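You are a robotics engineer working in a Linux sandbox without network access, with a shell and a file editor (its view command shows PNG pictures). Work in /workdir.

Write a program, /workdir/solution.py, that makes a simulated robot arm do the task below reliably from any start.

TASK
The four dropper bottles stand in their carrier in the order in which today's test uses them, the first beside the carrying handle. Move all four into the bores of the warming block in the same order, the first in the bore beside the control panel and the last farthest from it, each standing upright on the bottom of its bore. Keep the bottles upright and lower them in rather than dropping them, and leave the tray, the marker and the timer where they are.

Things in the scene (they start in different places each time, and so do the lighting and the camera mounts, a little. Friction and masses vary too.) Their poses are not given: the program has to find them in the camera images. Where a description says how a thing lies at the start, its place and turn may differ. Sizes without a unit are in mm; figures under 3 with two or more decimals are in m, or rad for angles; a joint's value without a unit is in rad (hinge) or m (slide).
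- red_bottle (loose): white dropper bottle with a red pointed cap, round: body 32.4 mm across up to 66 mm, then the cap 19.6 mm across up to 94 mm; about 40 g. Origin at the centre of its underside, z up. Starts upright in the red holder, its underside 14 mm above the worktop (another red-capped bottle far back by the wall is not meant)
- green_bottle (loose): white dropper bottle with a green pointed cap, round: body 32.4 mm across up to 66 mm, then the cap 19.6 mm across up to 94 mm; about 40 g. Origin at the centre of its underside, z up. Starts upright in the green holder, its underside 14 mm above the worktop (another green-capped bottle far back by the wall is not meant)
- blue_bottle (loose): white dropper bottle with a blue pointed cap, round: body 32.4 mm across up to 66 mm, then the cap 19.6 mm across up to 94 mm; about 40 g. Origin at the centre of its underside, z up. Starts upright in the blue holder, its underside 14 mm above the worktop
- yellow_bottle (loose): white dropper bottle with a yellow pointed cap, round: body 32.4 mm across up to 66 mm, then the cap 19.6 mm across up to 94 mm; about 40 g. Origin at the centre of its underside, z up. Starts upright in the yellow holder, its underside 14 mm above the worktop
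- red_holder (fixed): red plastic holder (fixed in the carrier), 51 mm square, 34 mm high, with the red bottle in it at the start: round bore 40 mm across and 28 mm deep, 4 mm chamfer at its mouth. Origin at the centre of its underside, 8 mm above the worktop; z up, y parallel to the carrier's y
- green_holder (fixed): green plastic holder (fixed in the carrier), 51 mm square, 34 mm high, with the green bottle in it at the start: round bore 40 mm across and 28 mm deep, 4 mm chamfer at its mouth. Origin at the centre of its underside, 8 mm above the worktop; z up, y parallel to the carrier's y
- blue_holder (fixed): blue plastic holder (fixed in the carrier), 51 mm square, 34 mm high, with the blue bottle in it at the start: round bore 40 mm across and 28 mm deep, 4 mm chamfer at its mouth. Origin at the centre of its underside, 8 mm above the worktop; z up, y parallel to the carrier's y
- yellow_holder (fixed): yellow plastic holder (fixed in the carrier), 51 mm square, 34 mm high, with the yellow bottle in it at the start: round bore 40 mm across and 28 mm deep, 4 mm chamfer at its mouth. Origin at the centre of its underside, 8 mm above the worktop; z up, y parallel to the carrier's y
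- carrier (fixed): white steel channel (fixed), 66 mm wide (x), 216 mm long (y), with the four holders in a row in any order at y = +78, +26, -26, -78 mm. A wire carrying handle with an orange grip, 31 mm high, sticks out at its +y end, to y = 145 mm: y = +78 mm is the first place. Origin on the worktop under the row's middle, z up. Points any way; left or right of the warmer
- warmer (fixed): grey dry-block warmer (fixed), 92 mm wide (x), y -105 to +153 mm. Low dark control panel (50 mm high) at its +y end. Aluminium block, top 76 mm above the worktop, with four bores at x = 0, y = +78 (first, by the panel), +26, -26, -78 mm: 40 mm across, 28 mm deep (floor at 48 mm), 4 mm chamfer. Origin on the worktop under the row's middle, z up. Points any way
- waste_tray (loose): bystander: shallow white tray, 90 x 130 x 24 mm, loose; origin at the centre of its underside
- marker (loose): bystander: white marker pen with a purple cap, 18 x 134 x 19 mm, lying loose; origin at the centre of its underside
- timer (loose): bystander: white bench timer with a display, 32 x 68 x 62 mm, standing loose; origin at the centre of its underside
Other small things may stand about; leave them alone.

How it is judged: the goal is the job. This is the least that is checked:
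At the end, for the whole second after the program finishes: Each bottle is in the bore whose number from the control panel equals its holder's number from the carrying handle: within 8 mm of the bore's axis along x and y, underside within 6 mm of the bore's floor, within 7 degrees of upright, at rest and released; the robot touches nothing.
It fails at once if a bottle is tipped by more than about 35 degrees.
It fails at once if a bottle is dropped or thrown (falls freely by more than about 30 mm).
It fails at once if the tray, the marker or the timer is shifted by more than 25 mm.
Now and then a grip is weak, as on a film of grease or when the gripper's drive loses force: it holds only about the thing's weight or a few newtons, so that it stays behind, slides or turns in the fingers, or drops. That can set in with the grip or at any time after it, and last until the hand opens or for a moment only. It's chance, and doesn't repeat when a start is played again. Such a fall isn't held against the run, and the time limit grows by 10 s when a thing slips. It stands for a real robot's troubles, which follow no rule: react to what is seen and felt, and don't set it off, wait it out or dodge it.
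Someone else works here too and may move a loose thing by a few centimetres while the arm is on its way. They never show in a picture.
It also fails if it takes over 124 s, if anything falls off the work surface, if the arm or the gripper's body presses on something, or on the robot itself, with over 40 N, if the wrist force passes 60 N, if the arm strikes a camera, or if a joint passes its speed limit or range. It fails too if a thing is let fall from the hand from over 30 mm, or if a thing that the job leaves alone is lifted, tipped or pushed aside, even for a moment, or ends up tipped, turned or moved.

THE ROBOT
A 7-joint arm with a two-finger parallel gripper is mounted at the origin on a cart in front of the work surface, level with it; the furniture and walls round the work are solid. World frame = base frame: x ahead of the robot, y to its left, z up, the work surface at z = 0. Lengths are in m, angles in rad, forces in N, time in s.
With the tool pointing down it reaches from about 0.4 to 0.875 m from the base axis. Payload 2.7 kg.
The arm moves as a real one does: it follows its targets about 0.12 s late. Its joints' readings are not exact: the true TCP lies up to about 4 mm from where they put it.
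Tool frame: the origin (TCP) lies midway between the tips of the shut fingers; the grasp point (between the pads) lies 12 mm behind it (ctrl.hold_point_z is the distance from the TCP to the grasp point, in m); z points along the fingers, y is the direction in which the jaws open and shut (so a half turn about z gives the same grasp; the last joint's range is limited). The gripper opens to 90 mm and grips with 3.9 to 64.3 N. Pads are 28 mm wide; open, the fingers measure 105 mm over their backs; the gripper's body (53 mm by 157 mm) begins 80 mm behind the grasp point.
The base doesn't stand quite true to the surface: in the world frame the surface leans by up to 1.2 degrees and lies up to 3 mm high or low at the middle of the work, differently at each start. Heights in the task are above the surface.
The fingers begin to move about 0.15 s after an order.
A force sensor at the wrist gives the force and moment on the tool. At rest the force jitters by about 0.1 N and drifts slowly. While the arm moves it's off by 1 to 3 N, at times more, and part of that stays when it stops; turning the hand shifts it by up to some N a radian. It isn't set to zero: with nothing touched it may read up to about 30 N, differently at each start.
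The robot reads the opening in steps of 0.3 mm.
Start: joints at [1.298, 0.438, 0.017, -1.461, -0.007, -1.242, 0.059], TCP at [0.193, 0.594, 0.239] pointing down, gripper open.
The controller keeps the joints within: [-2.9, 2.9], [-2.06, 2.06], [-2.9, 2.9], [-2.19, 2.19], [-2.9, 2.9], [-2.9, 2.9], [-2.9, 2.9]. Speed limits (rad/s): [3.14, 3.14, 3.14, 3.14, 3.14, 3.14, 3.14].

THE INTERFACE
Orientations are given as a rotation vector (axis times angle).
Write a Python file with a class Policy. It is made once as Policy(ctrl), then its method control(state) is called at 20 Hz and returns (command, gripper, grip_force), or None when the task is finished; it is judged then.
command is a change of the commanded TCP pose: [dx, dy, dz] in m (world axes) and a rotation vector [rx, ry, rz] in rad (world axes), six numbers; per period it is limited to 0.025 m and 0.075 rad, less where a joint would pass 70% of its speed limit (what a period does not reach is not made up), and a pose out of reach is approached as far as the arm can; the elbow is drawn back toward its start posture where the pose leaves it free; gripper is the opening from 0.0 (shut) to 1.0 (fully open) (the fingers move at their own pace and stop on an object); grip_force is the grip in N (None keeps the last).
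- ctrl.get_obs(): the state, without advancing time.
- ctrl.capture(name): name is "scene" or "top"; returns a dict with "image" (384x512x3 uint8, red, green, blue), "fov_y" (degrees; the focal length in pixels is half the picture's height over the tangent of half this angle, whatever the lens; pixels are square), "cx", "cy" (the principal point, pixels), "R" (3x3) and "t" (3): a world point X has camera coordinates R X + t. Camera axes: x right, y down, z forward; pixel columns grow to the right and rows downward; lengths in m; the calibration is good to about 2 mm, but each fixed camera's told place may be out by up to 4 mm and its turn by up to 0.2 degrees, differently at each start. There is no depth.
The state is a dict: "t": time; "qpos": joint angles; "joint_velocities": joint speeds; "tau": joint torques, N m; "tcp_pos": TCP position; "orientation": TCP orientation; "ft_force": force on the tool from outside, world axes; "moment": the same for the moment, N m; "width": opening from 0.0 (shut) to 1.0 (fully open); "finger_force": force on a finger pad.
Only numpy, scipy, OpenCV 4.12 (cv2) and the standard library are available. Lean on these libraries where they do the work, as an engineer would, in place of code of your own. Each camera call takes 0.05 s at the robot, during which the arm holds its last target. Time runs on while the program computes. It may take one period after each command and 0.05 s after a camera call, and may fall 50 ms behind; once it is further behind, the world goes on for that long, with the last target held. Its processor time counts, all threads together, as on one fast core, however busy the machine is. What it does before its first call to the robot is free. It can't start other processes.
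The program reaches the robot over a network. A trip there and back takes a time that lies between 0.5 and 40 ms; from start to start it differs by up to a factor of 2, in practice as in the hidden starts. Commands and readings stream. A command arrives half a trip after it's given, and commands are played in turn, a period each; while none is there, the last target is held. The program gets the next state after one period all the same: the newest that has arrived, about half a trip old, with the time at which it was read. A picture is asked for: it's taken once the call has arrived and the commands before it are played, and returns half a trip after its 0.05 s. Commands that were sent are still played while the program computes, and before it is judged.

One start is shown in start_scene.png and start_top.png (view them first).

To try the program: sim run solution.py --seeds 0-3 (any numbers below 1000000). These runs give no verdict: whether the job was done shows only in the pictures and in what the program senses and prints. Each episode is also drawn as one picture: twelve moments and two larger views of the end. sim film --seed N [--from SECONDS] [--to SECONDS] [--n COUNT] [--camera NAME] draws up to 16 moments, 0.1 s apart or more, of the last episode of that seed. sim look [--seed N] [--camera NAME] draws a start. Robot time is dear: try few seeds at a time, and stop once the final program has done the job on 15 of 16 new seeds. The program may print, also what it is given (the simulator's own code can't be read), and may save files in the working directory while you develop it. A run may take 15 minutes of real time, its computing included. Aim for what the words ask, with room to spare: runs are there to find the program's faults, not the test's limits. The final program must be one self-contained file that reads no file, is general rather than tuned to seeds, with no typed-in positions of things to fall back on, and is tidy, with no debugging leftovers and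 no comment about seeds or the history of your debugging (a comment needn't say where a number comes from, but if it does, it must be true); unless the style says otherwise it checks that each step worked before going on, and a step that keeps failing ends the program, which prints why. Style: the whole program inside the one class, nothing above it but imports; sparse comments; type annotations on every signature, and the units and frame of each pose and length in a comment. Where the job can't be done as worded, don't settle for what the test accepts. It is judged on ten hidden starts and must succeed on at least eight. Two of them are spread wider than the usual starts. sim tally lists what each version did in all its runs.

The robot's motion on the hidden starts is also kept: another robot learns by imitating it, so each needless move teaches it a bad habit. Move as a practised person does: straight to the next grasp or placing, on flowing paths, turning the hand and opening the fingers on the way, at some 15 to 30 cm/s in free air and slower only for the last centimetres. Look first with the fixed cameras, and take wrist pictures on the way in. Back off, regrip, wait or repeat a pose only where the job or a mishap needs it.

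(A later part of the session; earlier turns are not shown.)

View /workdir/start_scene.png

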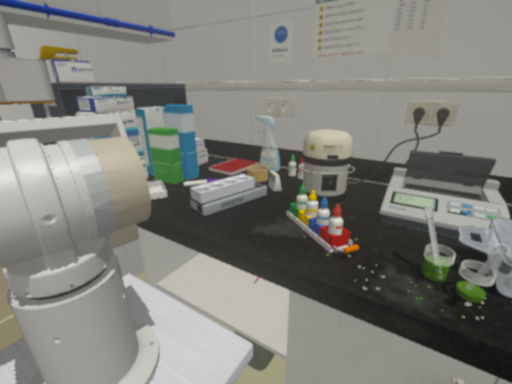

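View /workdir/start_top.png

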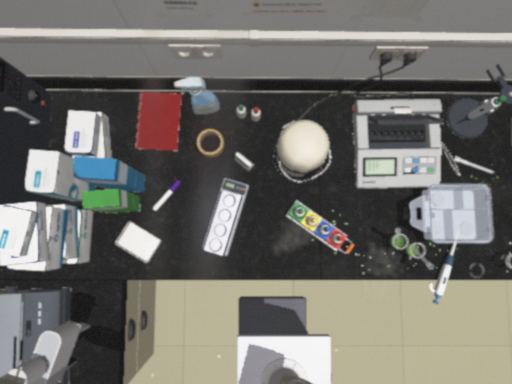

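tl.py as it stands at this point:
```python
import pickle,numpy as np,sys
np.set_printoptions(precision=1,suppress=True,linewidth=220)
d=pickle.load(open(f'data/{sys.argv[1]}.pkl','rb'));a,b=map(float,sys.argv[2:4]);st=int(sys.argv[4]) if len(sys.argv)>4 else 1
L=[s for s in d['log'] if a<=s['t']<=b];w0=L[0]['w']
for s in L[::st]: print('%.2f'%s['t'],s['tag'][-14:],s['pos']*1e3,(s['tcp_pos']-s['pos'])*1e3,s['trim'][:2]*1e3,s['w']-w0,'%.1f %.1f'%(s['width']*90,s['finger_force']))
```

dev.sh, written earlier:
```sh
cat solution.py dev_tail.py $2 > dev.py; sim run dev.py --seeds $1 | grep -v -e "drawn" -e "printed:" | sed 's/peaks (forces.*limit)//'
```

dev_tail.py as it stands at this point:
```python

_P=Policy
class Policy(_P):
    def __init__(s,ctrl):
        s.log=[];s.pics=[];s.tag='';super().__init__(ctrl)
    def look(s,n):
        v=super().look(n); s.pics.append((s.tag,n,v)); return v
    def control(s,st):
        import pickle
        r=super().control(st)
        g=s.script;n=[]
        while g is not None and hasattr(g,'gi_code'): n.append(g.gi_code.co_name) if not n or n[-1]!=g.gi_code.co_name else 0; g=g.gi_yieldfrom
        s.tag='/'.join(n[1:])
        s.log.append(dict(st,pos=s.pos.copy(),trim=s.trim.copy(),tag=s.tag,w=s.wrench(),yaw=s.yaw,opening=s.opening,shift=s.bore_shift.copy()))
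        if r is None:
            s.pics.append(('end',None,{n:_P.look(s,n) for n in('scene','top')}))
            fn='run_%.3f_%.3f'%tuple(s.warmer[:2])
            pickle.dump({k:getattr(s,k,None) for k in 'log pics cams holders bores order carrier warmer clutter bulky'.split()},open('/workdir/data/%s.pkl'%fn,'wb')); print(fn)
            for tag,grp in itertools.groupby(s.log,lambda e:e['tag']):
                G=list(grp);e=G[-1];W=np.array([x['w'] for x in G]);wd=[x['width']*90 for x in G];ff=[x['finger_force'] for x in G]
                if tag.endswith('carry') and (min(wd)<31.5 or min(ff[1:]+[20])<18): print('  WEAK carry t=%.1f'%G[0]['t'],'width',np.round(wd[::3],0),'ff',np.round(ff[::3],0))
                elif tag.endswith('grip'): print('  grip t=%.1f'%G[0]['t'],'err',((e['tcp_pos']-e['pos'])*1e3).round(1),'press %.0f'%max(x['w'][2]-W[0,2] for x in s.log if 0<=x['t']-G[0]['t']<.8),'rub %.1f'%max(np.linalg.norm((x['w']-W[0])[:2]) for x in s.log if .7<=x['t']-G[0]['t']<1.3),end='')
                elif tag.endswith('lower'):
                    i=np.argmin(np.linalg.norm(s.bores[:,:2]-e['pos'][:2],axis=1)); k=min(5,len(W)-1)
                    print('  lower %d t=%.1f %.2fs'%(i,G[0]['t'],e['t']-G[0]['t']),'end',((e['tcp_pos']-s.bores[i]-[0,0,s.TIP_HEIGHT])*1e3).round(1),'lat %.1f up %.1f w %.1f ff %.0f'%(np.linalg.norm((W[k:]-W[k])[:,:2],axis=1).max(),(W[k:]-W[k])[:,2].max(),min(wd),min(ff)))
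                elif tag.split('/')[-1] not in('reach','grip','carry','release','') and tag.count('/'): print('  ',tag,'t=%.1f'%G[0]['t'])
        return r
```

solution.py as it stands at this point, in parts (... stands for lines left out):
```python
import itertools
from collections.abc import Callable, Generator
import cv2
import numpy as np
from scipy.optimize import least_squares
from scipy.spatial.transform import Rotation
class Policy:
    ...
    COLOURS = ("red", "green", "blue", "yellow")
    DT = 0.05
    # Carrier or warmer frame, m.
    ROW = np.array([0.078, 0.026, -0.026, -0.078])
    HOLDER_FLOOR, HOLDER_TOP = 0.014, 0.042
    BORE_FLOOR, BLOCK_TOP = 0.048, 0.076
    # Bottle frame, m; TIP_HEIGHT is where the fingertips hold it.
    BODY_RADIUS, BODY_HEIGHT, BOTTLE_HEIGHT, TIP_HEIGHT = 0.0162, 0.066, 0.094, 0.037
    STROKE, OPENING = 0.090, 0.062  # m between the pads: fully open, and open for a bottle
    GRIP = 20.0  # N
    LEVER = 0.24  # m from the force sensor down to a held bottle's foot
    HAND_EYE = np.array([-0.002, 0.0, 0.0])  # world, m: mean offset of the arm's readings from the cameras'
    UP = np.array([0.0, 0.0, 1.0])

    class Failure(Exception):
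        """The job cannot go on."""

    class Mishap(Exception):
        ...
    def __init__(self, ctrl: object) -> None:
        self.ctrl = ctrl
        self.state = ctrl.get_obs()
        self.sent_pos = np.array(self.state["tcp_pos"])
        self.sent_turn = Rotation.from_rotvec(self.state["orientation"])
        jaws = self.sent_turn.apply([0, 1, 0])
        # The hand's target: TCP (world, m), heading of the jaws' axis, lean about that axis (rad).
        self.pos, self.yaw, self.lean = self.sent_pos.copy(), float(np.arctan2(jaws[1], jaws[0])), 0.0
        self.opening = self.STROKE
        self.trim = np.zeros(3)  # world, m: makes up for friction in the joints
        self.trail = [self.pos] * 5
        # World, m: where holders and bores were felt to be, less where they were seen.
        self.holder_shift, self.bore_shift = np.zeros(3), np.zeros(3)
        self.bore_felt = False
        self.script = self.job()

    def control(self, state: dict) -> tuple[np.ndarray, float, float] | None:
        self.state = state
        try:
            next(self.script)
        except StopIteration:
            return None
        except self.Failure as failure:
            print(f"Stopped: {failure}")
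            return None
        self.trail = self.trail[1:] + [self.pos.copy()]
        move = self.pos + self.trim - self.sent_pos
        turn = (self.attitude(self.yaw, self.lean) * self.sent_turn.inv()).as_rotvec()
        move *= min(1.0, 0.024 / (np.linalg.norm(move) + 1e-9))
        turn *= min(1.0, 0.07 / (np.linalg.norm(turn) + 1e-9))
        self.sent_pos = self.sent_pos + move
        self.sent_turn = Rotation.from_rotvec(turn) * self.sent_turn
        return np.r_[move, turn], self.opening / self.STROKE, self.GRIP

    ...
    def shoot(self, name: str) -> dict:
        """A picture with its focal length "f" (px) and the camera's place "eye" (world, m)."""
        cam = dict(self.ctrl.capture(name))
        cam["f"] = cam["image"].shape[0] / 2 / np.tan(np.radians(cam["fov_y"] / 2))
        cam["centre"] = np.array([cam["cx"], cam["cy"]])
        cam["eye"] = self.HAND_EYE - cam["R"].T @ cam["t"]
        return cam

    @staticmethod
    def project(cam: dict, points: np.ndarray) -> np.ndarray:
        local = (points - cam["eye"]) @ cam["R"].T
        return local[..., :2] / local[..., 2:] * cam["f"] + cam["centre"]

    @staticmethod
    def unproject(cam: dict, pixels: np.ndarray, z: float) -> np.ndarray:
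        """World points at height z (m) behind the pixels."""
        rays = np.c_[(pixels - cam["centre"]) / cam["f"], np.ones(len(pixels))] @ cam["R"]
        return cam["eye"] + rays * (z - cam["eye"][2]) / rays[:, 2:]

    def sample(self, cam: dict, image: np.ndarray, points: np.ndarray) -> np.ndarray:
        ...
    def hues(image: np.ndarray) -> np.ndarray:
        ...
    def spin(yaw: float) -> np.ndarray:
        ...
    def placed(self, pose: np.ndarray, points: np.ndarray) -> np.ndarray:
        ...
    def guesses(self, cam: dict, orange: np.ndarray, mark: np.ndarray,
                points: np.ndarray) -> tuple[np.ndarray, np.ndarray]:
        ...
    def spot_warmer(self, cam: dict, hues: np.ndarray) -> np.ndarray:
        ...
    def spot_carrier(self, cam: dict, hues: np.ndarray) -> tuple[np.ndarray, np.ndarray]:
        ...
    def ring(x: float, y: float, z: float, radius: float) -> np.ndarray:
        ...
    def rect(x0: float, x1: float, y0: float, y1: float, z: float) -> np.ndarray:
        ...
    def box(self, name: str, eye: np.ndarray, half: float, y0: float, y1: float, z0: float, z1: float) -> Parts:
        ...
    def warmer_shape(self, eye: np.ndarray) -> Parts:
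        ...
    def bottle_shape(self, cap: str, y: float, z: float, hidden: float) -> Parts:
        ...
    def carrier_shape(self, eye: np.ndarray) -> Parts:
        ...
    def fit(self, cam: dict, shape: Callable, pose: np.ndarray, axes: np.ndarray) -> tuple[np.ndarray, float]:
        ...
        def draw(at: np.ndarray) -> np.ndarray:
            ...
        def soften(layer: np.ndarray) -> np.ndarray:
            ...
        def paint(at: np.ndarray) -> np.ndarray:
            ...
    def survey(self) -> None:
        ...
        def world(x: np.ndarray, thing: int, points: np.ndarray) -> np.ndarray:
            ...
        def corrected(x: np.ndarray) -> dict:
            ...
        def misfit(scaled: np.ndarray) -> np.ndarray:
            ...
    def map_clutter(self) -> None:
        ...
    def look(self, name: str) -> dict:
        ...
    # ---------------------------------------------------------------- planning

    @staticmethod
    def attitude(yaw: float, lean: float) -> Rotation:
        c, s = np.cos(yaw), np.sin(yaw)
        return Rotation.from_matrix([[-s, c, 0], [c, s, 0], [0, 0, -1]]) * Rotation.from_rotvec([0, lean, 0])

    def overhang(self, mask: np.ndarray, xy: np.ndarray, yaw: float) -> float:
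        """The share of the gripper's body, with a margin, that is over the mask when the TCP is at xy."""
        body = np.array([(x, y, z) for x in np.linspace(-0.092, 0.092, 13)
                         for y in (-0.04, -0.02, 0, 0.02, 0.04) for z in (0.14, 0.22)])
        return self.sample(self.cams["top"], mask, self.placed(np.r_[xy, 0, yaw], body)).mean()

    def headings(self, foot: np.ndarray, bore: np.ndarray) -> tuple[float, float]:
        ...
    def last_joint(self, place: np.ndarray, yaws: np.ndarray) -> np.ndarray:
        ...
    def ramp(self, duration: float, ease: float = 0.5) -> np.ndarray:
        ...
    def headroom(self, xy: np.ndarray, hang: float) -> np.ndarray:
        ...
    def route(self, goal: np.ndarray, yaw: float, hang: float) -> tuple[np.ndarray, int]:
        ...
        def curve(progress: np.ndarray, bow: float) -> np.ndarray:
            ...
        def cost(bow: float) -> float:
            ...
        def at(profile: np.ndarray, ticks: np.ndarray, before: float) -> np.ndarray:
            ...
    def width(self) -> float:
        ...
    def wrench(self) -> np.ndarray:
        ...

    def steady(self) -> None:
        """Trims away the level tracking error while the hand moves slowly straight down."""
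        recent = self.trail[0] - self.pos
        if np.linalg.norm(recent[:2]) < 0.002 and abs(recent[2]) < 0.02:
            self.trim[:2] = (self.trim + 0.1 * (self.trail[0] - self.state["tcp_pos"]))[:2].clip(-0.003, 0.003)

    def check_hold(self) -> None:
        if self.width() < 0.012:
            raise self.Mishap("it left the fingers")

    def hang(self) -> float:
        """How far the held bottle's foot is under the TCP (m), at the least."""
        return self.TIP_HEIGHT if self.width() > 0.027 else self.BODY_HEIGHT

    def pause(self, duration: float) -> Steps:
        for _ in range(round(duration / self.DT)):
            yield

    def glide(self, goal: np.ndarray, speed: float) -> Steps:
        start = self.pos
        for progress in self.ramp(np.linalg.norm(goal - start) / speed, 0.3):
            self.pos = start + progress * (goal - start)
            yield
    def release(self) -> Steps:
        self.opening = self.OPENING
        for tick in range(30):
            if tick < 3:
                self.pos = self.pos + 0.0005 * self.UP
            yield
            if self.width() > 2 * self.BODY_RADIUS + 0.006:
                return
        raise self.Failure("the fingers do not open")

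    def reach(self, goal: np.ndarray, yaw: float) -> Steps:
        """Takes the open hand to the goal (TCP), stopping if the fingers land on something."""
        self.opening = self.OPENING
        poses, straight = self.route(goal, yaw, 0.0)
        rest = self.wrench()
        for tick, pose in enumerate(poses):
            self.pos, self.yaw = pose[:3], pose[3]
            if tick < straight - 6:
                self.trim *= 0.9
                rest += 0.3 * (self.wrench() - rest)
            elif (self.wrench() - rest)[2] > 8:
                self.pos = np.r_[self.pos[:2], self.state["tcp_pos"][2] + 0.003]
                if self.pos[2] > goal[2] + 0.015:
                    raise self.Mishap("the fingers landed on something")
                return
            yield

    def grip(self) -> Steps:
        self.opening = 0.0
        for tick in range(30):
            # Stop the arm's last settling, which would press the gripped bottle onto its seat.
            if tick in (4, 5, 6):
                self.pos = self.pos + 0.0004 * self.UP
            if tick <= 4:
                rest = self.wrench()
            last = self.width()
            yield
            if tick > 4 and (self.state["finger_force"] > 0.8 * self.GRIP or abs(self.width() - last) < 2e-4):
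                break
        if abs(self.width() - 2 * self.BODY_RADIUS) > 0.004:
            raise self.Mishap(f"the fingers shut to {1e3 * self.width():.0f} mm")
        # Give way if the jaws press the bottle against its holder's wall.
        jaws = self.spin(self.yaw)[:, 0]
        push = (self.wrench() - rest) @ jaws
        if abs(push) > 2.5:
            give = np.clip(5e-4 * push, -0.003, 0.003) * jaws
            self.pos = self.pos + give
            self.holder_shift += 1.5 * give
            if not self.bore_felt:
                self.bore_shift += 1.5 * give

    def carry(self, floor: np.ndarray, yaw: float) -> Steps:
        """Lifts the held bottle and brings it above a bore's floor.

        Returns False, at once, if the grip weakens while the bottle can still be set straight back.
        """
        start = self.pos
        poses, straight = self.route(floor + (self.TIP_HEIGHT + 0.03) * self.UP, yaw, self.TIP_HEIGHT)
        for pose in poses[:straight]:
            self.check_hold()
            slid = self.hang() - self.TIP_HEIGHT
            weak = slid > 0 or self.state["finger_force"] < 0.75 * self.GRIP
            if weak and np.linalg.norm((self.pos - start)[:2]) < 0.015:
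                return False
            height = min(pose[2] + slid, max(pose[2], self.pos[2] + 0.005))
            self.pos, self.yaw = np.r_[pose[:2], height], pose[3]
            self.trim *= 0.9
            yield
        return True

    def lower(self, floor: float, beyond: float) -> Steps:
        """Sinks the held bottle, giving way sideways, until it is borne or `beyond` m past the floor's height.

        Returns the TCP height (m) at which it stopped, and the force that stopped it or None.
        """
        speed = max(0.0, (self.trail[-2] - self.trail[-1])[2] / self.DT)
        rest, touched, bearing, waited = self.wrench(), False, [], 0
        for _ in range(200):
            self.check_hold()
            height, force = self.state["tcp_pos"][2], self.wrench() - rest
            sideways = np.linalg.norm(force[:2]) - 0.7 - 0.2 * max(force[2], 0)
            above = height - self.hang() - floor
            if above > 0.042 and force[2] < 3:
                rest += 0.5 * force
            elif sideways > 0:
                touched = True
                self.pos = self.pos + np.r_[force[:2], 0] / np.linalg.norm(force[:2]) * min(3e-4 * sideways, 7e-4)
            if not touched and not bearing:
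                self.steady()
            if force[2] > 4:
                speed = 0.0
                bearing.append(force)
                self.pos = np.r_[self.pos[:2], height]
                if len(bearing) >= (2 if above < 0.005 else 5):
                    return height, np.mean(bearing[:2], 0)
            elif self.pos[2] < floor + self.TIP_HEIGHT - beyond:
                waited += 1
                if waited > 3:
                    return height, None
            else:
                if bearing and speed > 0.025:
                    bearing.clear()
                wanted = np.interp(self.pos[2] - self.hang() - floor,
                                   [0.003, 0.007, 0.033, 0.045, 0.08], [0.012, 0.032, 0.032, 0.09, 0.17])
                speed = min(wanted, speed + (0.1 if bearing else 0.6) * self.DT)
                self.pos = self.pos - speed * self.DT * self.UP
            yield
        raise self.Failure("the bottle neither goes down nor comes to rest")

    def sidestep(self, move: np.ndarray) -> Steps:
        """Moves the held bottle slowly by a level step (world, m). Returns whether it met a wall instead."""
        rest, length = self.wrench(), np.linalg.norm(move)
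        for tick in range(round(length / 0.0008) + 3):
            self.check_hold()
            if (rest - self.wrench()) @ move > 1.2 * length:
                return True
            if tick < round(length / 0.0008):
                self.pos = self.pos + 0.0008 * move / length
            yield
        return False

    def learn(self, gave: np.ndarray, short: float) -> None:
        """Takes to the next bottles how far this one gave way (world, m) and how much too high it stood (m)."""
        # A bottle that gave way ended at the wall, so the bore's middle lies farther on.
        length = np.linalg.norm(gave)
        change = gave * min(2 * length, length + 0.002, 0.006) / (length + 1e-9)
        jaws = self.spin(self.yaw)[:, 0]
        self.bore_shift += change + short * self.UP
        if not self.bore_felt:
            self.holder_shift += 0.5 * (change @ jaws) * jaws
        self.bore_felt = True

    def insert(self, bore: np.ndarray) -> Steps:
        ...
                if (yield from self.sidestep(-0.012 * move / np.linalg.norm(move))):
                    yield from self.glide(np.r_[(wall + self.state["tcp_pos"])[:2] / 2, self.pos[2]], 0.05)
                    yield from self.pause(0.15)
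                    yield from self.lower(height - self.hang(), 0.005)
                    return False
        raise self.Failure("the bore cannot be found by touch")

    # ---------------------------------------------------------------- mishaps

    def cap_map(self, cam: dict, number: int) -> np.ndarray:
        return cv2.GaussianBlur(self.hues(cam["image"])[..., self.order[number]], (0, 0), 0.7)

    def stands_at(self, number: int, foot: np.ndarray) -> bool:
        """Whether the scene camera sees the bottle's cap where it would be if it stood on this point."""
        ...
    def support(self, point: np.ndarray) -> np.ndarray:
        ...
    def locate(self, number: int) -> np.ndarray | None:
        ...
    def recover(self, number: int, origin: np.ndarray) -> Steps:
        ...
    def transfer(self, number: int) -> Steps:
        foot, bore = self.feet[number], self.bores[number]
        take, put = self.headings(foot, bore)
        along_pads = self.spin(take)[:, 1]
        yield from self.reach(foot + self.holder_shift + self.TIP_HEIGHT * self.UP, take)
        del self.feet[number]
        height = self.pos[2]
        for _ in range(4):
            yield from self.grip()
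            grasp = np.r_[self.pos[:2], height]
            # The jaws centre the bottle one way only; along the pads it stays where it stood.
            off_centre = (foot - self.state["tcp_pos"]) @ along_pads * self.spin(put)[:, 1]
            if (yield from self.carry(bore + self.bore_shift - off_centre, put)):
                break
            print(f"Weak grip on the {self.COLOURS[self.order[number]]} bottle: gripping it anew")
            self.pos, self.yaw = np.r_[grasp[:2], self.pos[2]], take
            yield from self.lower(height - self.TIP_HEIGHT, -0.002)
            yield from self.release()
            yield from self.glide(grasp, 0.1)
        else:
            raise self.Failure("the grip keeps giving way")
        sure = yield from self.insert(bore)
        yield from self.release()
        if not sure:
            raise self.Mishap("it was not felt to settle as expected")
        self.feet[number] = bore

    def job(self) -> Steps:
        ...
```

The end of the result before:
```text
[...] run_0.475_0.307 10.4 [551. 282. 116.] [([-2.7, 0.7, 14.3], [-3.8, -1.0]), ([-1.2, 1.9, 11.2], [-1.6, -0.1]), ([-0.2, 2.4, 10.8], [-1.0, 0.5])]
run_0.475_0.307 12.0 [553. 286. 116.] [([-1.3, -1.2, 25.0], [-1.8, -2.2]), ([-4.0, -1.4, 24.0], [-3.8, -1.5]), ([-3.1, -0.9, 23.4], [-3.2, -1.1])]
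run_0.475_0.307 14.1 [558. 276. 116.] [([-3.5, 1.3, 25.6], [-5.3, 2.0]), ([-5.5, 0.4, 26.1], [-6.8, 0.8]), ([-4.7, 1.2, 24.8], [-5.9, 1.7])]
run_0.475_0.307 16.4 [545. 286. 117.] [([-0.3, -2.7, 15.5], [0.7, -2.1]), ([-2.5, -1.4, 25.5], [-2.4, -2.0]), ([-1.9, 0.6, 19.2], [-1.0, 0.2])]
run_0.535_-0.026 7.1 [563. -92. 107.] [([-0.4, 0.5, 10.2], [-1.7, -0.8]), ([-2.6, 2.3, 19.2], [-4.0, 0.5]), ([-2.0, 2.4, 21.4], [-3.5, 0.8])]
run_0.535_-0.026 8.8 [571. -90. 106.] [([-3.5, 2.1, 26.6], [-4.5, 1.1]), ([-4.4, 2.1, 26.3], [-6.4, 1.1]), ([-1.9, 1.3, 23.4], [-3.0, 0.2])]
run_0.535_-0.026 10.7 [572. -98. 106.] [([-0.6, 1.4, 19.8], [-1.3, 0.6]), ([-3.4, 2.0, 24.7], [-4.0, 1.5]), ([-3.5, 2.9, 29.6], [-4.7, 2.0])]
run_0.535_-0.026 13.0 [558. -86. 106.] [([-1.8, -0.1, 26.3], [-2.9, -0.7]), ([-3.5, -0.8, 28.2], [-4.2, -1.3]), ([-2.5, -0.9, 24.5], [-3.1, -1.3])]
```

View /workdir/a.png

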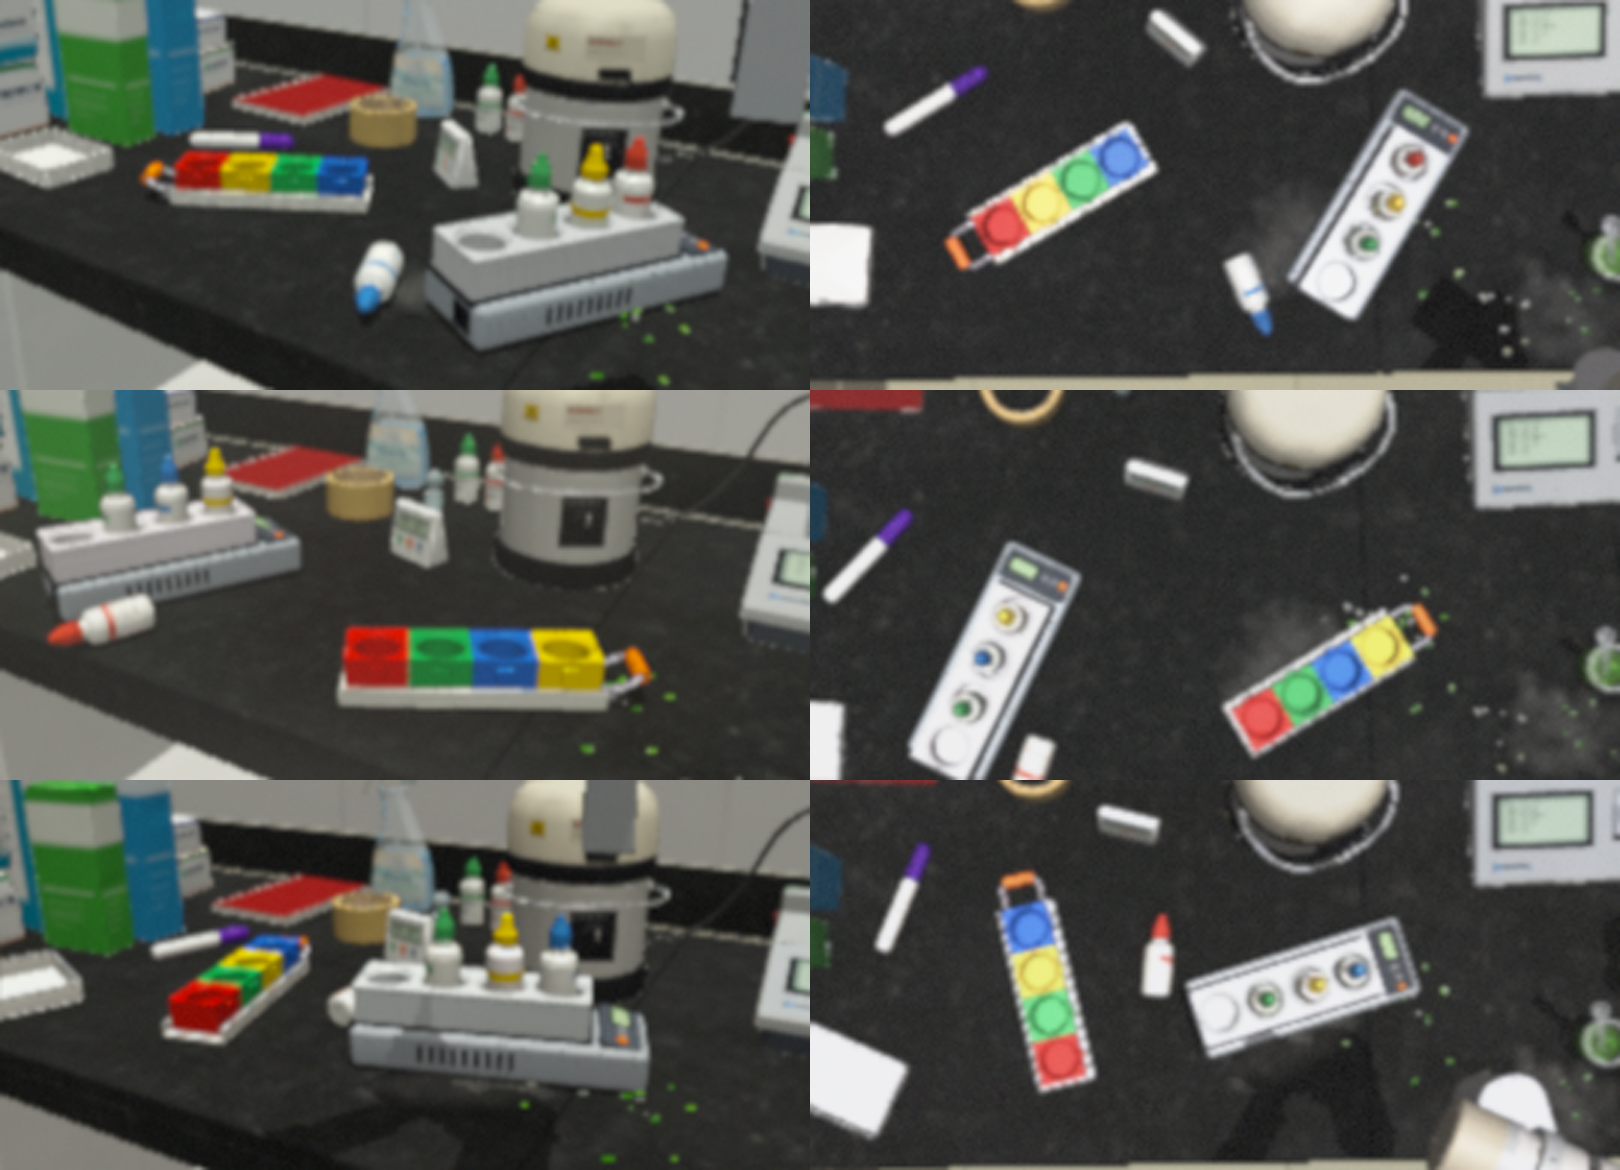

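```bash
cd /workdir; python3 tl.py run_0.529_0.212 23.4 24.1; python3 - <<'E'
import pickle,numpy as np,glob,itertools
D=[];X=[];Y=[]
for fn in glob.glob('data/run_*.pkl'):
    d=pickle.load(open(fn,'rb'))
    if 'warmer' not in d: continue
    L=d['log'];k=6
    while k<len(L)-3:
        s=L[k];b=L[k-4]
        if s['tag'].endswith('carry') and L[k-8]['tag'].endswith('grip') and not L[k-7]['tag'].endswith('grip'):
            b=L[k-12]
            for j in range(-3,3): X.append((L[k+j]['w']-b['w'])[:2]);Y.append((L[k+j]['ft_force']-b['ft_force'])[:2])
        b=L[k-4]
        if s['tag']=='transfer/insert/lower' and s['w'][2]-b['w'][2]>4 and L[k+1]['w'][2]-b['w'][2]>4 and s['tcp_pos'][2]>.1 and s['width']>.355:
            e=next((x for x in L[k:] if x['tag'].endswith('release')),None)
            w=np.mean([L[k+j]['w']-b['w'] for j in(0,1)],0); b0=np.mean([L[k-j]['ft_force'] for j in (2,3,4,5)],0); f=np.mean([L[k+j]['ft_force']-b0 for j in(0,1)],0)
            t=(e['tcp_pos']-s['tcp_pos'])[:2]
            if np.linalg.norm(t)>.0012 and e['tcp_pos'][2]<.095:D.append((w,f,s['tcp_pos'][:2]/np.linalg.norm(s['tcp_pos'][:2]),t))
            k+=12
        k+=1
X=np.array(X);Y=np.array(Y);m=np.linalg.norm(X,axis=1)>2;print('L',.24*(X[m]**2).sum()/(X[m]*Y[m]).sum(),m.sum())
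for L,a,c in itertools.product((.2,.22,.24),(0,.3,.6),(.15,)):
    r=[]
    for w,f,u,t in sorted(D,key=lambda x:np.linalg.norm(x[3])):
        h=f[:2]-w[:2]*.24/L+a*(f[:2]+c*f[2]*u); r.append(np.degrees(np.arccos(h@t/np.linalg.norm(h)/np.linalg.norm(t))))
    print(L,a,c,np.round(r).astype(int),np.mean(r).round())
print(np.sort([np.linalg.norm(x[3])*1e3 for x in D]).round())
E
```

```text
23.44 transfer/carry [487.3  63.8 222.4] [ -8.4 -55.7  -7.9] [-0. -0.] [0. 0. 0.] 32.1 19.9
23.49 transfer/carry [489.   77.5 222.4] [ -8.3 -55.7  -4.6] [-0. -0.] [ 0.   0.  -0.2] 32.1 19.9
23.54 transfer/carry [490.7  91.1 222.4] [ -8.3 -55.7  -2.2] [-0. -0.] [0.  0.  2.1] 32.1 19.9
23.59 transfer/carry [492.4 104.7 222.4] [ -8.3 -55.8   0. ] [-0. -0.] [-0.1 -0.1 -0.6] 32.1 19.9
23.64 transfer/carry [494.2 118.4 222.4] [ -8.2 -55.9   1.5] [-0. -0.] [-0.1 -0.1 -1.1] 32.1 19.9
23.69 transfer/carry [495.9 132.  222.4] [ -8.2 -56.    2.2] [-0. -0.] [-0.  -0.  -2.1] 32.4 6.7
23.74 transfer/carry [497.6 145.6 222.1] [ -8.2 -56.    2.7] [-0. -0.] [-0.   0.  -1.5] 32.4 4.3
23.79 transfer/carry [499.3 159.3 221.4] [ -8.2 -56.1   3.5] [-0. -0.] [-0.1 -0.  -1.7] 32.1 20.0
23.84 transfer/carry [501.  172.8 220. ] [ -8.1 -56.1   4.9] [-0. -0.] [-0.   0.  -2.4] 32.1 20.0
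23.89 transfer/carry [502.6 185.7 217.6] [ -7.9 -55.4   7.1] [-0. -0.] [-0.1 -0.1 -2.5] 32.1 20.0
23.94 transfer/carry [504.1 197.5 214.2] [ -7.5 -53.6  10.2] [-0. -0.] [-0.  -0.  -1.8] 32.1 20.0
23.99 transfer/carry [505.4 207.6 209.7] [ -6.9 -50.2  13.9] [-0. -0.] [-0.  -0.  -0.2] 32.1 20.0
24.04 transfer/carry [506.4 215.5 204. ] [ -6.1 -44.8  18.1] [-0. -0.] [ 0.   0.1 -1. ] 32.1 20.0
24.09 transfer/carry [507.1 221.2 197.4] [ -5.7 -38.1  22.3] [-0. -0.] [ 0.1  0.2 -1.1] 32.1 20.0
L 0.24984774818011343 127
0.2 0 0.15 [ 10  77 141  47  49 116 176 143  52  11  33  16  31 134  23  41  30  21
  64  63  90  42 102  55  18   9] 61.0
0.2 0.3 0.15 [ 35  20  91  18  40  47   1  29  39   6  21  13  28  98  10  16   2  44
  81  65  64  31 126  31  35  47] 40.0
0.2 0.6 0.15 [ 41   9  13  12  37  29   1   0  36  23   5  10  26  84   7   4  33  49
 109  66  23  25 147   1  41  62] 34.0
0.22 0 0.15 [ 28  22 122  21  34  86  32 148  25   2  22   8  42 123   2  50  10  21
  32  29  59  19  89  23  21  42] 43.0
0.22 0.3 0.15 [ 39   5  47  12  33  33   5   4  29  19   3   5  39  78   2  28  15  39
  39  36   2  16 121   3  37  62] 29.0
0.22 0.6 0.15 [ 43   2   8   9  32  23   2   6  30  35  30   2  36  70   2  14  35  45
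 133  42  22  14 151  24  43  69] 36.0
0.24 0 0.15 [ 34   4  97  13  24  53  26 158  14  13  10   1  51  24  10  54   1  20
   6  10  16   8  70   0  23  60] 31.0
0.24 0.3 0.15 [ 41   3  30   9  27  25   7   9  23  30  13   2  47  55   4  35  20  36
  30  18  34   7 112  19  39  69] 29.0
0.24 0.6 0.15 [ 43   3   6   8  29  19   4  11  26  43  46   4  44  58   2  21  36  42
  80  25  39   7 157  33  44  72] 35.0
[ 2.  2.  2.  2.  3.  5.  6.  7.  8.  9. 10. 11. 12. 12. 13. 13. 13. 13.
 13. 14. 14. 15. 16. 17. 19. 21.]
```

```bash
cd /workdir; python3 - <<'E'
s=open('solution.py').read()
def rep(a,b):
    global s
    assert s.count(a)==1,a
    s=s.replace(a,b)
def block(a,b,new):
    global s
    i=s.index(a);j=s.index(b,i) if b else len(s);s=s[:i]+new+s[j:]
rep("    GRIP = 20.0  # N\n","    GRIP, HARD_GRIP = 20.0, 50.0  # N\n")
rep("        self.opening = self.STROKE\n","        self.opening, self.force = self.STROKE, self.GRIP\n        self.hold = self.TIP_HEIGHT  # m from the TCP down to the foot of the bottle, as it was gripped\n")
rep("self.opening / self.STROKE, self.GRIP","self.opening / self.STROKE, self.force")
rep('''        # The hand's target: TCP (world, m), heading of the jaws' axis, lean about that axis (rad).
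        self.pos, self.yaw, self.lean = self.sent_pos.copy(), float(np.arctan2(jaws[1], jaws[0])), 0.0
''','''        # The target of the hand, which points down: TCP (world, m) and heading of the jaws' axis (rad).
        self.pos, self.yaw = self.sent_pos.copy(), float(np.arctan2(jaws[1], jaws[0]))
''')
rep('''        turn = (self.attitude(self.yaw, self.lean) * self.sent_turn.inv()).as_rotvec()
''','''        attitude = Rotation.from_matrix(self.spin(self.yaw) @ [[0, 1, 0], [1, 0, 0], [0, 0, -1]])
        turn = (attitude * self.sent_turn.inv()).as_rotvec()
''')
block("    @staticmethod\n    def attitude","    def overhang","")
rep("        self.trail = [self.pos] * 5\n","        self.trail = [self.pos] * 5  # the last targets; the arm is about at the oldest\n")
block("    def check_hold(","    def pause(",'''    def check_hold(self) -> None:
        """Squeezes harder if the pads' force sags; raises Mishap if the bottle is gone."""
        if self.width() < 0.012:
            raise self.Mishap("it left the fingers")
        if self.state["finger_force"] < 0.75 * self.GRIP:
            self.force = self.HARD_GRIP

    def hang(self) -> float:
        """How far the held bottle's foot is under the TCP (m), at the least; farther if it has slid to its cap."""
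        return self.hold if self.width() > 0.027 else self.BODY_HEIGHT - 0.004

''')
rep("        self.opening = self.OPENING\n        for tick in range(30):","        self.opening, self.force = self.OPENING, self.GRIP\n        for tick in range(30):")
rep('''        self.opening = 0.0
        for tick in range(30):
            # Stop the arm's last settling, which would press the gripped bottle onto its seat.
            if tick in (4, 5, 6):
                self.pos = self.pos + 0.0004 * self.UP
            if tick <= 4:
                rest = self.wrench()
            last = self.width()
''','''        self.opening = 0.0
        rest = self.wrench()
        for tick in range(30):
            last = self.width()
            if last > 0.04 and (self.wrench() - rest)[2] > 4:
                self.pos = self.pos + 0.001 * self.UP
            elif tick in (4, 5, 6):
                # Cancel the arm's last settling, which would press the gripped bottle onto its seat.
                self.pos = self.pos + 0.0004 * self.UP
''')
rep('''self.route(floor + (self.TIP_HEIGHT + 0.03) * self.UP, yaw, self.TIP_HEIGHT)''','''self.route(floor + (self.hold + 0.03) * self.UP, yaw, self.hold)''')
rep('''            slid = self.hang() - self.TIP_HEIGHT
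            weak = slid > 0 or self.state["finger_force"] < 0.75 * self.GRIP
            if weak and np.linalg.norm((self.pos - start)[:2]) < 0.015:''','''            slid = self.hang() - self.hold
            if (slid > 0 or self.force > self.GRIP) and np.linalg.norm((self.pos - start)[:2]) < 0.015:''')
block("    def lower(","    def sidestep(",'''    def lower(self, floor: float, beyond: float) -> Steps:
        """Sinks the held bottle, giving way sideways, until it is borne or `beyond` m past the floor's height.

        Returns the TCP height (m) at which it stopped and, if it was borne, the way off its support.
        """
        speed = max(0.0, (self.trail[-2] - self.trail[-1])[2] / self.DT)
        rest, readings, touched, borne, waited = self.wrench(), [], False, 0, 0
        for _ in range(200):
            self.check_hold()
            readings.append((self.wrench(), self.state["ft_force"]))
            height, force = self.state["tcp_pos"][2], self.wrench() - rest
            sideways = np.linalg.norm(force[:2]) - 0.7 - 0.2 * max(force[2], 0)
            above = height - self.hang() - floor
            if above > 0.042 and force[2] < 3:
                rest += 0.5 * force
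            elif sideways > 0:
                touched = True
                self.pos = self.pos + np.r_[force[:2], 0] / np.linalg.norm(force[:2]) * min(3e-4 * sideways, 7e-4)
            if not touched and not borne:
                self.steady()
            if force[2] > 4:
                if not borne:
                    first = len(readings) - 1
                speed, borne = 0.0, borne + 1
                self.pos = np.r_[self.pos[:2], height]
                if borne >= (2 if above < 0.005 else 5):
                    free = np.mean(readings[max(first - 5, 0):max(first - 1, 1)], 0)
                    return height, self.way_off(*(np.mean(readings[first:first + 2], 0) - free))
            elif self.pos[2] < floor + self.hold - beyond:
                waited += 1
                if waited > 3:
                    return height, None
            else:
                if speed > 0.025:
                    borne = 0
                wanted = np.interp(self.pos[2] - self.hang() - floor,
                                   [0.003, 0.007, 0.033, 0.045, 0.08], [0.012, 0.032, 0.032, 0.09, 0.17])
                speed = min(wanted, speed + (0.1 if borne else 0.6) * self.DT)
                self.pos = self.pos - speed * self.DT * self.UP
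            yield
        raise self.Failure("the bottle neither goes down nor comes to rest")

    def way_off(self, by_moment: np.ndarray, force: np.ndarray) -> np.ndarray:
        """The level direction (world) from a rim that bears the bottle toward the bore.

        Support under one edge shows as a moment that the force does not explain, and a chamfer pushes
        inward, on top of the push toward the base that comes from the arm's yielding.
        """
        outward = self.pos[:2] / np.linalg.norm(self.pos[:2])
        way = (force - by_moment)[:2] + 0.3 * (force[:2] + 0.15 * force[2] * outward)
        return np.r_[way, 0] / (np.linalg.norm(way) + 1e-9)

''')
block("    def learn(","    # ---------------------------------------------------------------- mishaps",'''    def between_walls(self, move: np.ndarray) -> Steps:
        """Moves the raised bottle by a level step (world, m), unless it turns out to be inside a bore."""
        if not (yield from self.sidestep(move)):
            return False
        wall, way = self.state["tcp_pos"], move / np.linalg.norm(move)
        yield from self.glide(np.r_[wall[:2], self.pos[2]] - 0.002 * way, 0.05)
        yield from self.pause(0.15)
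        if not (yield from self.sidestep(-0.012 * way)):
            return False
        yield from self.glide(np.r_[(wall + self.state["tcp_pos"])[:2] / 2, self.pos[2]], 0.05)
        yield from self.pause(0.15)
        return True

    def learn(self, gave: np.ndarray, short: float) -> None:
        """Takes to the next bottles how far this one gave way (world, m) and how much too high it stood (m)."""
        # A bottle that gave way ended at the wall, so the bore's middle lies farther on.
        length = np.linalg.norm(gave)
        change = gave * min(2 * length, length + 0.002, 0.006) / (length + 1e-9)
        jaws = self.spin(self.yaw)[:, 0]
        self.bore_shift += change
        if short < 0.006:
            self.bore_shift[2] += max(short, -0.005) * (0.5 if self.bore_felt else 1)
        if not self.bore_felt:
            self.holder_shift += 0.5 * (change @ jaws) * jaws
        self.bore_felt = True

    def insert(self, bore: np.ndarray) -> Steps:
        """Stands the held bottle on the floor of the bore. Returns whether touch leaves no doubt of it."""
        aim = np.r_[self.pos[:2], bore[2] + self.bore_shift[2]]
        # At a rim, first follow the touch, then try places round the aim.
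        for angle in 3 * [None] + list(np.radians([90, 270, 0, 180, 45, 135, 225, 315])):
            height, way = yield from self.lower(aim[2], 0.009)
            short = height - self.hold - aim[2]
            if height - self.hang() - aim[2] < 0.018:
                self.learn(np.r_[(self.pos - aim)[:2], 0], short)
                if short < -0.0055:
                    # It may have slid up until the fingertips met the block, where they would jam in opening.
                    yield from self.glide(np.r_[self.pos[:2], height + 0.002], 0.05)
                return way is not None and abs(short) < 0.0055
            # It stands high: on the bore's rim, or on its floor after sliding in the fingers.
            yield from self.glide(np.r_[self.pos[:2], height + 0.007], 0.05)
            yield from self.pause(0.15)
            if angle is None and way is not None:
                move = 0.0055 * way
            else:
                move = np.r_[(aim - self.pos)[:2], 0] + 0.008 * self.spin(self.yaw + (angle or 0))[:, 0]
            if (yield from self.between_walls(move)):
                yield from self.lower(height - self.hang(), 0.003)
                return False
        raise self.Failure("the bore cannot be found by touch")

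''')
rep('''            grasp = np.r_[self.pos[:2], height]
''','''            grasp, self.hold = np.r_[self.pos[:2], height], self.state["tcp_pos"][2] - foot[2]
''')
rep("yield from self.lower(height - self.TIP_HEIGHT, -0.002)","yield from self.lower(foot[2], -0.001)")
open('solution.py','w').write(s)
d=open('dev_tail.py').read()
d=d.replace("[0,0,s.TIP_HEIGHT]","[0,0,e['hold']]").replace("yaw=s.yaw,","yaw=s.yaw,hold=s.hold,")
open('dev_tail.py','w').write(d)
E
cat > inj2.py <<'E'
_D=Policy
class Policy(_D):
    # 0: held 20 mm high; 1: stood on the table and lost; 2: released in the wrong bore; 3: aim 11 mm off
    def transfer(s,n):
        s.n=n; s.first=n not in s.__dict__.setdefault('seen',set()); s.seen.add(n)
        if s.first and n in(1,2):
            foot=s.feet[n]
            tgt=s.bores[3] if n==2 else s.support((s.carrier[:3]+s.warmer[:3])/2)
            take,put=s.headings(foot,s.bores[3])
            yield from s.reach(foot+s.TIP_HEIGHT*s.UP,take); del s.feet[n]
            yield from s.grip(); s.hold=s.TIP_HEIGHT
            yield from s.carry(tgt+s.bore_shift,put); yield from s.lower(tgt[2],.008); yield from s.release()
            raise s.Mishap('injected')
        return (yield from _P.transfer(s,n))
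    def reach(s,goal,yaw):
        if s.first and s.n==0 and goal[2]<.1: goal=goal+[0,0,.0195]
        return (yield from _P.reach(s,goal,yaw))
    def carry(s,floor,yaw):
        if s.first and s.n==3: floor=floor+[-.009,.006,0]
        if s.first and s.n==0: s.hold=s.TIP_HEIGHT
        return (yield from _P.carry(s,floor,yaw))
E
sh dev.sh 7-8 inj2.py; sh dev.sh 21-21
```

```text
seed 7: ran (65.0 s, 0.4 s of it while the program computed)
  : {'wrist_N': 50.7, 'joint_speed': 0.41}
    Looking for the green bottle: it was not felt to settle as expected
    Looking for the yellow bottle: injected
    Weak grip on the yellow bottle: gripping it anew
    Looking for the red bottle: injected
    Looking for the blue bottle: it was not felt to settle as expected
    Stopped: the blue bottle is nowhere to be seen upright
    run_0.522_-0.158
      grip t=3.8 err [-0.6  0.1 -3.1] press 1 rub 0.4  lower 0 t=6.5 1.10s end [ 0.8 -0.5 15.9] lat 3.8 up 25.0 w 31.8 ff 20
       recover/glide t=8.0
      grip t=11.2 err [0.5 0.4 0.3] press 0 rub 3.0  lower 3 t=13.2 1.90s end [-61.2 130.5 -44.1] lat 1.1 up 10.7 w 32.1 ff 20
       recover/glide t=15.5
      grip t=20.3 err [0.5 1.5 0.1] press 2 rub 0.3  lower 3 t=21.0 0.40s end [-64.4 128.4 -44.8] lat 0.3 up 0.0 w 32.4 ff 1
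       transfer/glide t=21.7
      grip t=22.0 err [ 3.3 -1.5  1.8] press 3 rub 1.1  lower 1 t=24.1 1.75s end [ 2.9 -1.9 -0.1] lat 2.0 up 9.4 w 32.1 ff 20
      grip t=29.0 err [-0.2  0.   0.1] press 1 rub 0.4  WEAK carry t=29.5 width [32. 32. 32. 32. 32. 32. 32. 32. 32. 32. 32. 32. 32. 32.] ff [20. 20. 16. 16. 16. 16. 16. 16. 16. 16. 16. 16. 16. 16.]
      lower 3 t=31.5 2.20s end [-0.2 -0.1 -5.9] lat 0.5 up 4.9 w 32.1 ff 16
       recover/glide t=34.1
      grip t=37.2 err [-0.7 -0.  -0.1] press 0 rub 0.6  lower 3 t=39.8 0.40s end [-7.9  6.4 90.7] lat 0.9 up 2.3 w 32.1 ff 20
       transfer/insert/glide t=40.2
       transfer/insert/pause t=40.6
       transfer/insert/between_walls/sidestep t=40.7
      lower 3 t=41.2 0.60s end [-9.7 14.  82.5] lat 6.0 up 43.9 w 32.1 ff 20
       transfer/insert/glide t=41.9
       transfer/insert/pause t=42.2
       transfer/insert/between_walls/sidestep t=42.4
      lower 3 t=42.9 1.20s end [-6.9 16.  55.6] lat 4.8 up 53.5 w 32.1 ff 20
       transfer/insert/glide t=44.1
       transfer/insert/pause t=44.5
       transfer/insert/between_walls/sidestep t=44.6
      lower 3 t=45.1 0.50s end [-13.2  18.7  54.8] lat 2.2 up 53.2 w 32.1 ff 20
       transfer/insert/glide t=45.7
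       transfer/insert/pause t=46.0
       transfer/insert/between_walls/sidestep t=46.2
      lower 3 t=47.6 0.45s end [ 5.   3.5 56.7] lat 6.4 up 49.9 w 32.1 ff 20
       transfer/insert/glide t=48.1
       transfer/insert/pause t=48.5
       transfer/insert/between_walls/sidestep t=48.6
      lower 3 t=49.8 1.55s end [-17.7   4.6  46. ] lat 6.2 up 41.6 w 32.1 ff 20
       transfer/insert/glide t=51.4
       transfer/insert/pause t=51.7
       transfer/insert/between_walls/sidestep t=51.9
      lower 3 t=52.7 0.45s end [-7.7 -2.8 44.9] lat 7.2 up 28.1 w 32.1 ff 20
       transfer/insert/glide t=53.2
       transfer/insert/pause t=53.6
       transfer/insert/between_walls/sidestep t=53.7
      lower 3 t=54.9 3.10s end [-17.3  26.6   8.4] lat 7.0 up 12.3 w 32.1 ff 20
       recover/glide t=58.4
seed 8: ran (55.43 s, 0.37 s of it while the program computed)
  : {'wrist_N': 27.04, 'joint_speed': 0.37}
    Looking for the red bottle: it was not felt to settle as expected
    Looking for the green bottle: injected
    Looking for the blue bottle: injected
    All four bottles are in the warmer
    run_0.468_0.165
      grip t=4.7 err [-0.7  0.6 -2.1] press 1 rub 0.4  lower 0 t=7.8 1.10s end [ 0.4 -0.7 17.3] lat 3.9 up 27.0 w 31.8 ff 20
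       recover/glide t=9.3
      grip t=12.7 err [ 0.2  0.5 -0.7] press 12 rub 1.6  lower 3 t=14.8 2.00s end [  71.3 -142.7  -47.3] lat 1.6 up 12.4 w 32.1 ff 20
       recover/glide t=17.2
      grip t=21.9 err [0.3 0.1 0. ] press 1 rub 0.2  lower 1 t=24.2 1.70s end [ 0.2  0.3 -0.3] lat 1.4 up 10.0 w 32.1 ff 20
      grip t=29.3 err [-0.5  0.6 -2.3] press 1 rub 0.4  lower 3 t=32.0 1.75s end [ 0.4  0.1 -0.1] lat 1.5 up 15.6 w 32.1 ff 20
       recover/glide t=34.2
      grip t=38.6 err [-0.4  0.3 -0. ] press 0 rub 0.2  lower 2 t=40.2 1.80s end [-0.2 -0.6 -0.5] lat 1.4 up 11.5 w 32.1 ff 20
      grip t=45.3 err [ 0.1  0.5 -1.2] press 9 rub 1.4  lower 3 t=48.0 0.70s end [-6.6  5.6 28.3] lat 0.7 up 21.3 w 32.1 ff 20
       transfer/insert/glide t=48.8
       transfer/insert/pause t=49.1
       transfer/insert/between_walls/sidestep t=49.3
      lower 3 t=49.8 0.65s end [-0.9  3.1 24.3] lat 4.4 up 17.5 w 32.1 ff 20
       transfer/insert/glide t=50.5
       transfer/insert/pause t=50.8
       transfer/insert/between_walls/sidestep t=51.0
      lower 3 t=51.5 1.30s end [1.2 1.1 1.2] lat 1.9 up 15.3 w 32.1 ff 20
2 run
seed 21: ran (38.02 s, 1.07 s of it while the program computed)
  : {'wrist_N': 17.74, 'joint_speed': 0.21}
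    Weak grip on the red bottle: gripping it anew
    Looking for the red bottle: it was not felt to settle as expected
    Looking for the blue bottle: it was not felt to settle as expected
    All four bottles are in the warmer
    run_0.529_0.212
      grip t=5.4 err [-1.   0.5 -2.4] press 1 rub 4.8  lower 0 t=6.1 0.50s end [ -54.  -324.2  -34.4] lat 2.6 up 0.0 w 31.8 ff 3
       transfer/glide t=6.9
      grip t=7.2 err [0.5 0.3 0.5] press 0 rub 3.8  lower 0 t=9.9 1.00s end [-0.1 -1.1 17.4] lat 6.8 up 17.3 w 32.4 ff 20
       recover/glide t=11.3
      grip t=14.2 err [0.5 0.6 0.1] press 6 rub 1.8  lower 1 t=16.8 2.45s end [-1.9 -4.8 -6.1] lat 1.4 up 8.6 w 32.1 ff 20
       transfer/insert/glide t=19.3
       recover/glide t=19.9
      grip t=22.8 err [0.4 0.3 0.2] press 3 rub 2.0  lower 2 t=25.5 2.25s end [-1.7 -5.  -6. ] lat 1.2 up 8.6 w 32.1 ff 20
      grip t=30.7 err [0.5 0.2 0.3] press 2 rub 2.2  lower 3 t=33.2 2.10s end [-1.7 -5.1 -5.8] lat 1.2 up 8.9 w 32.1 ff 20
1 run
```

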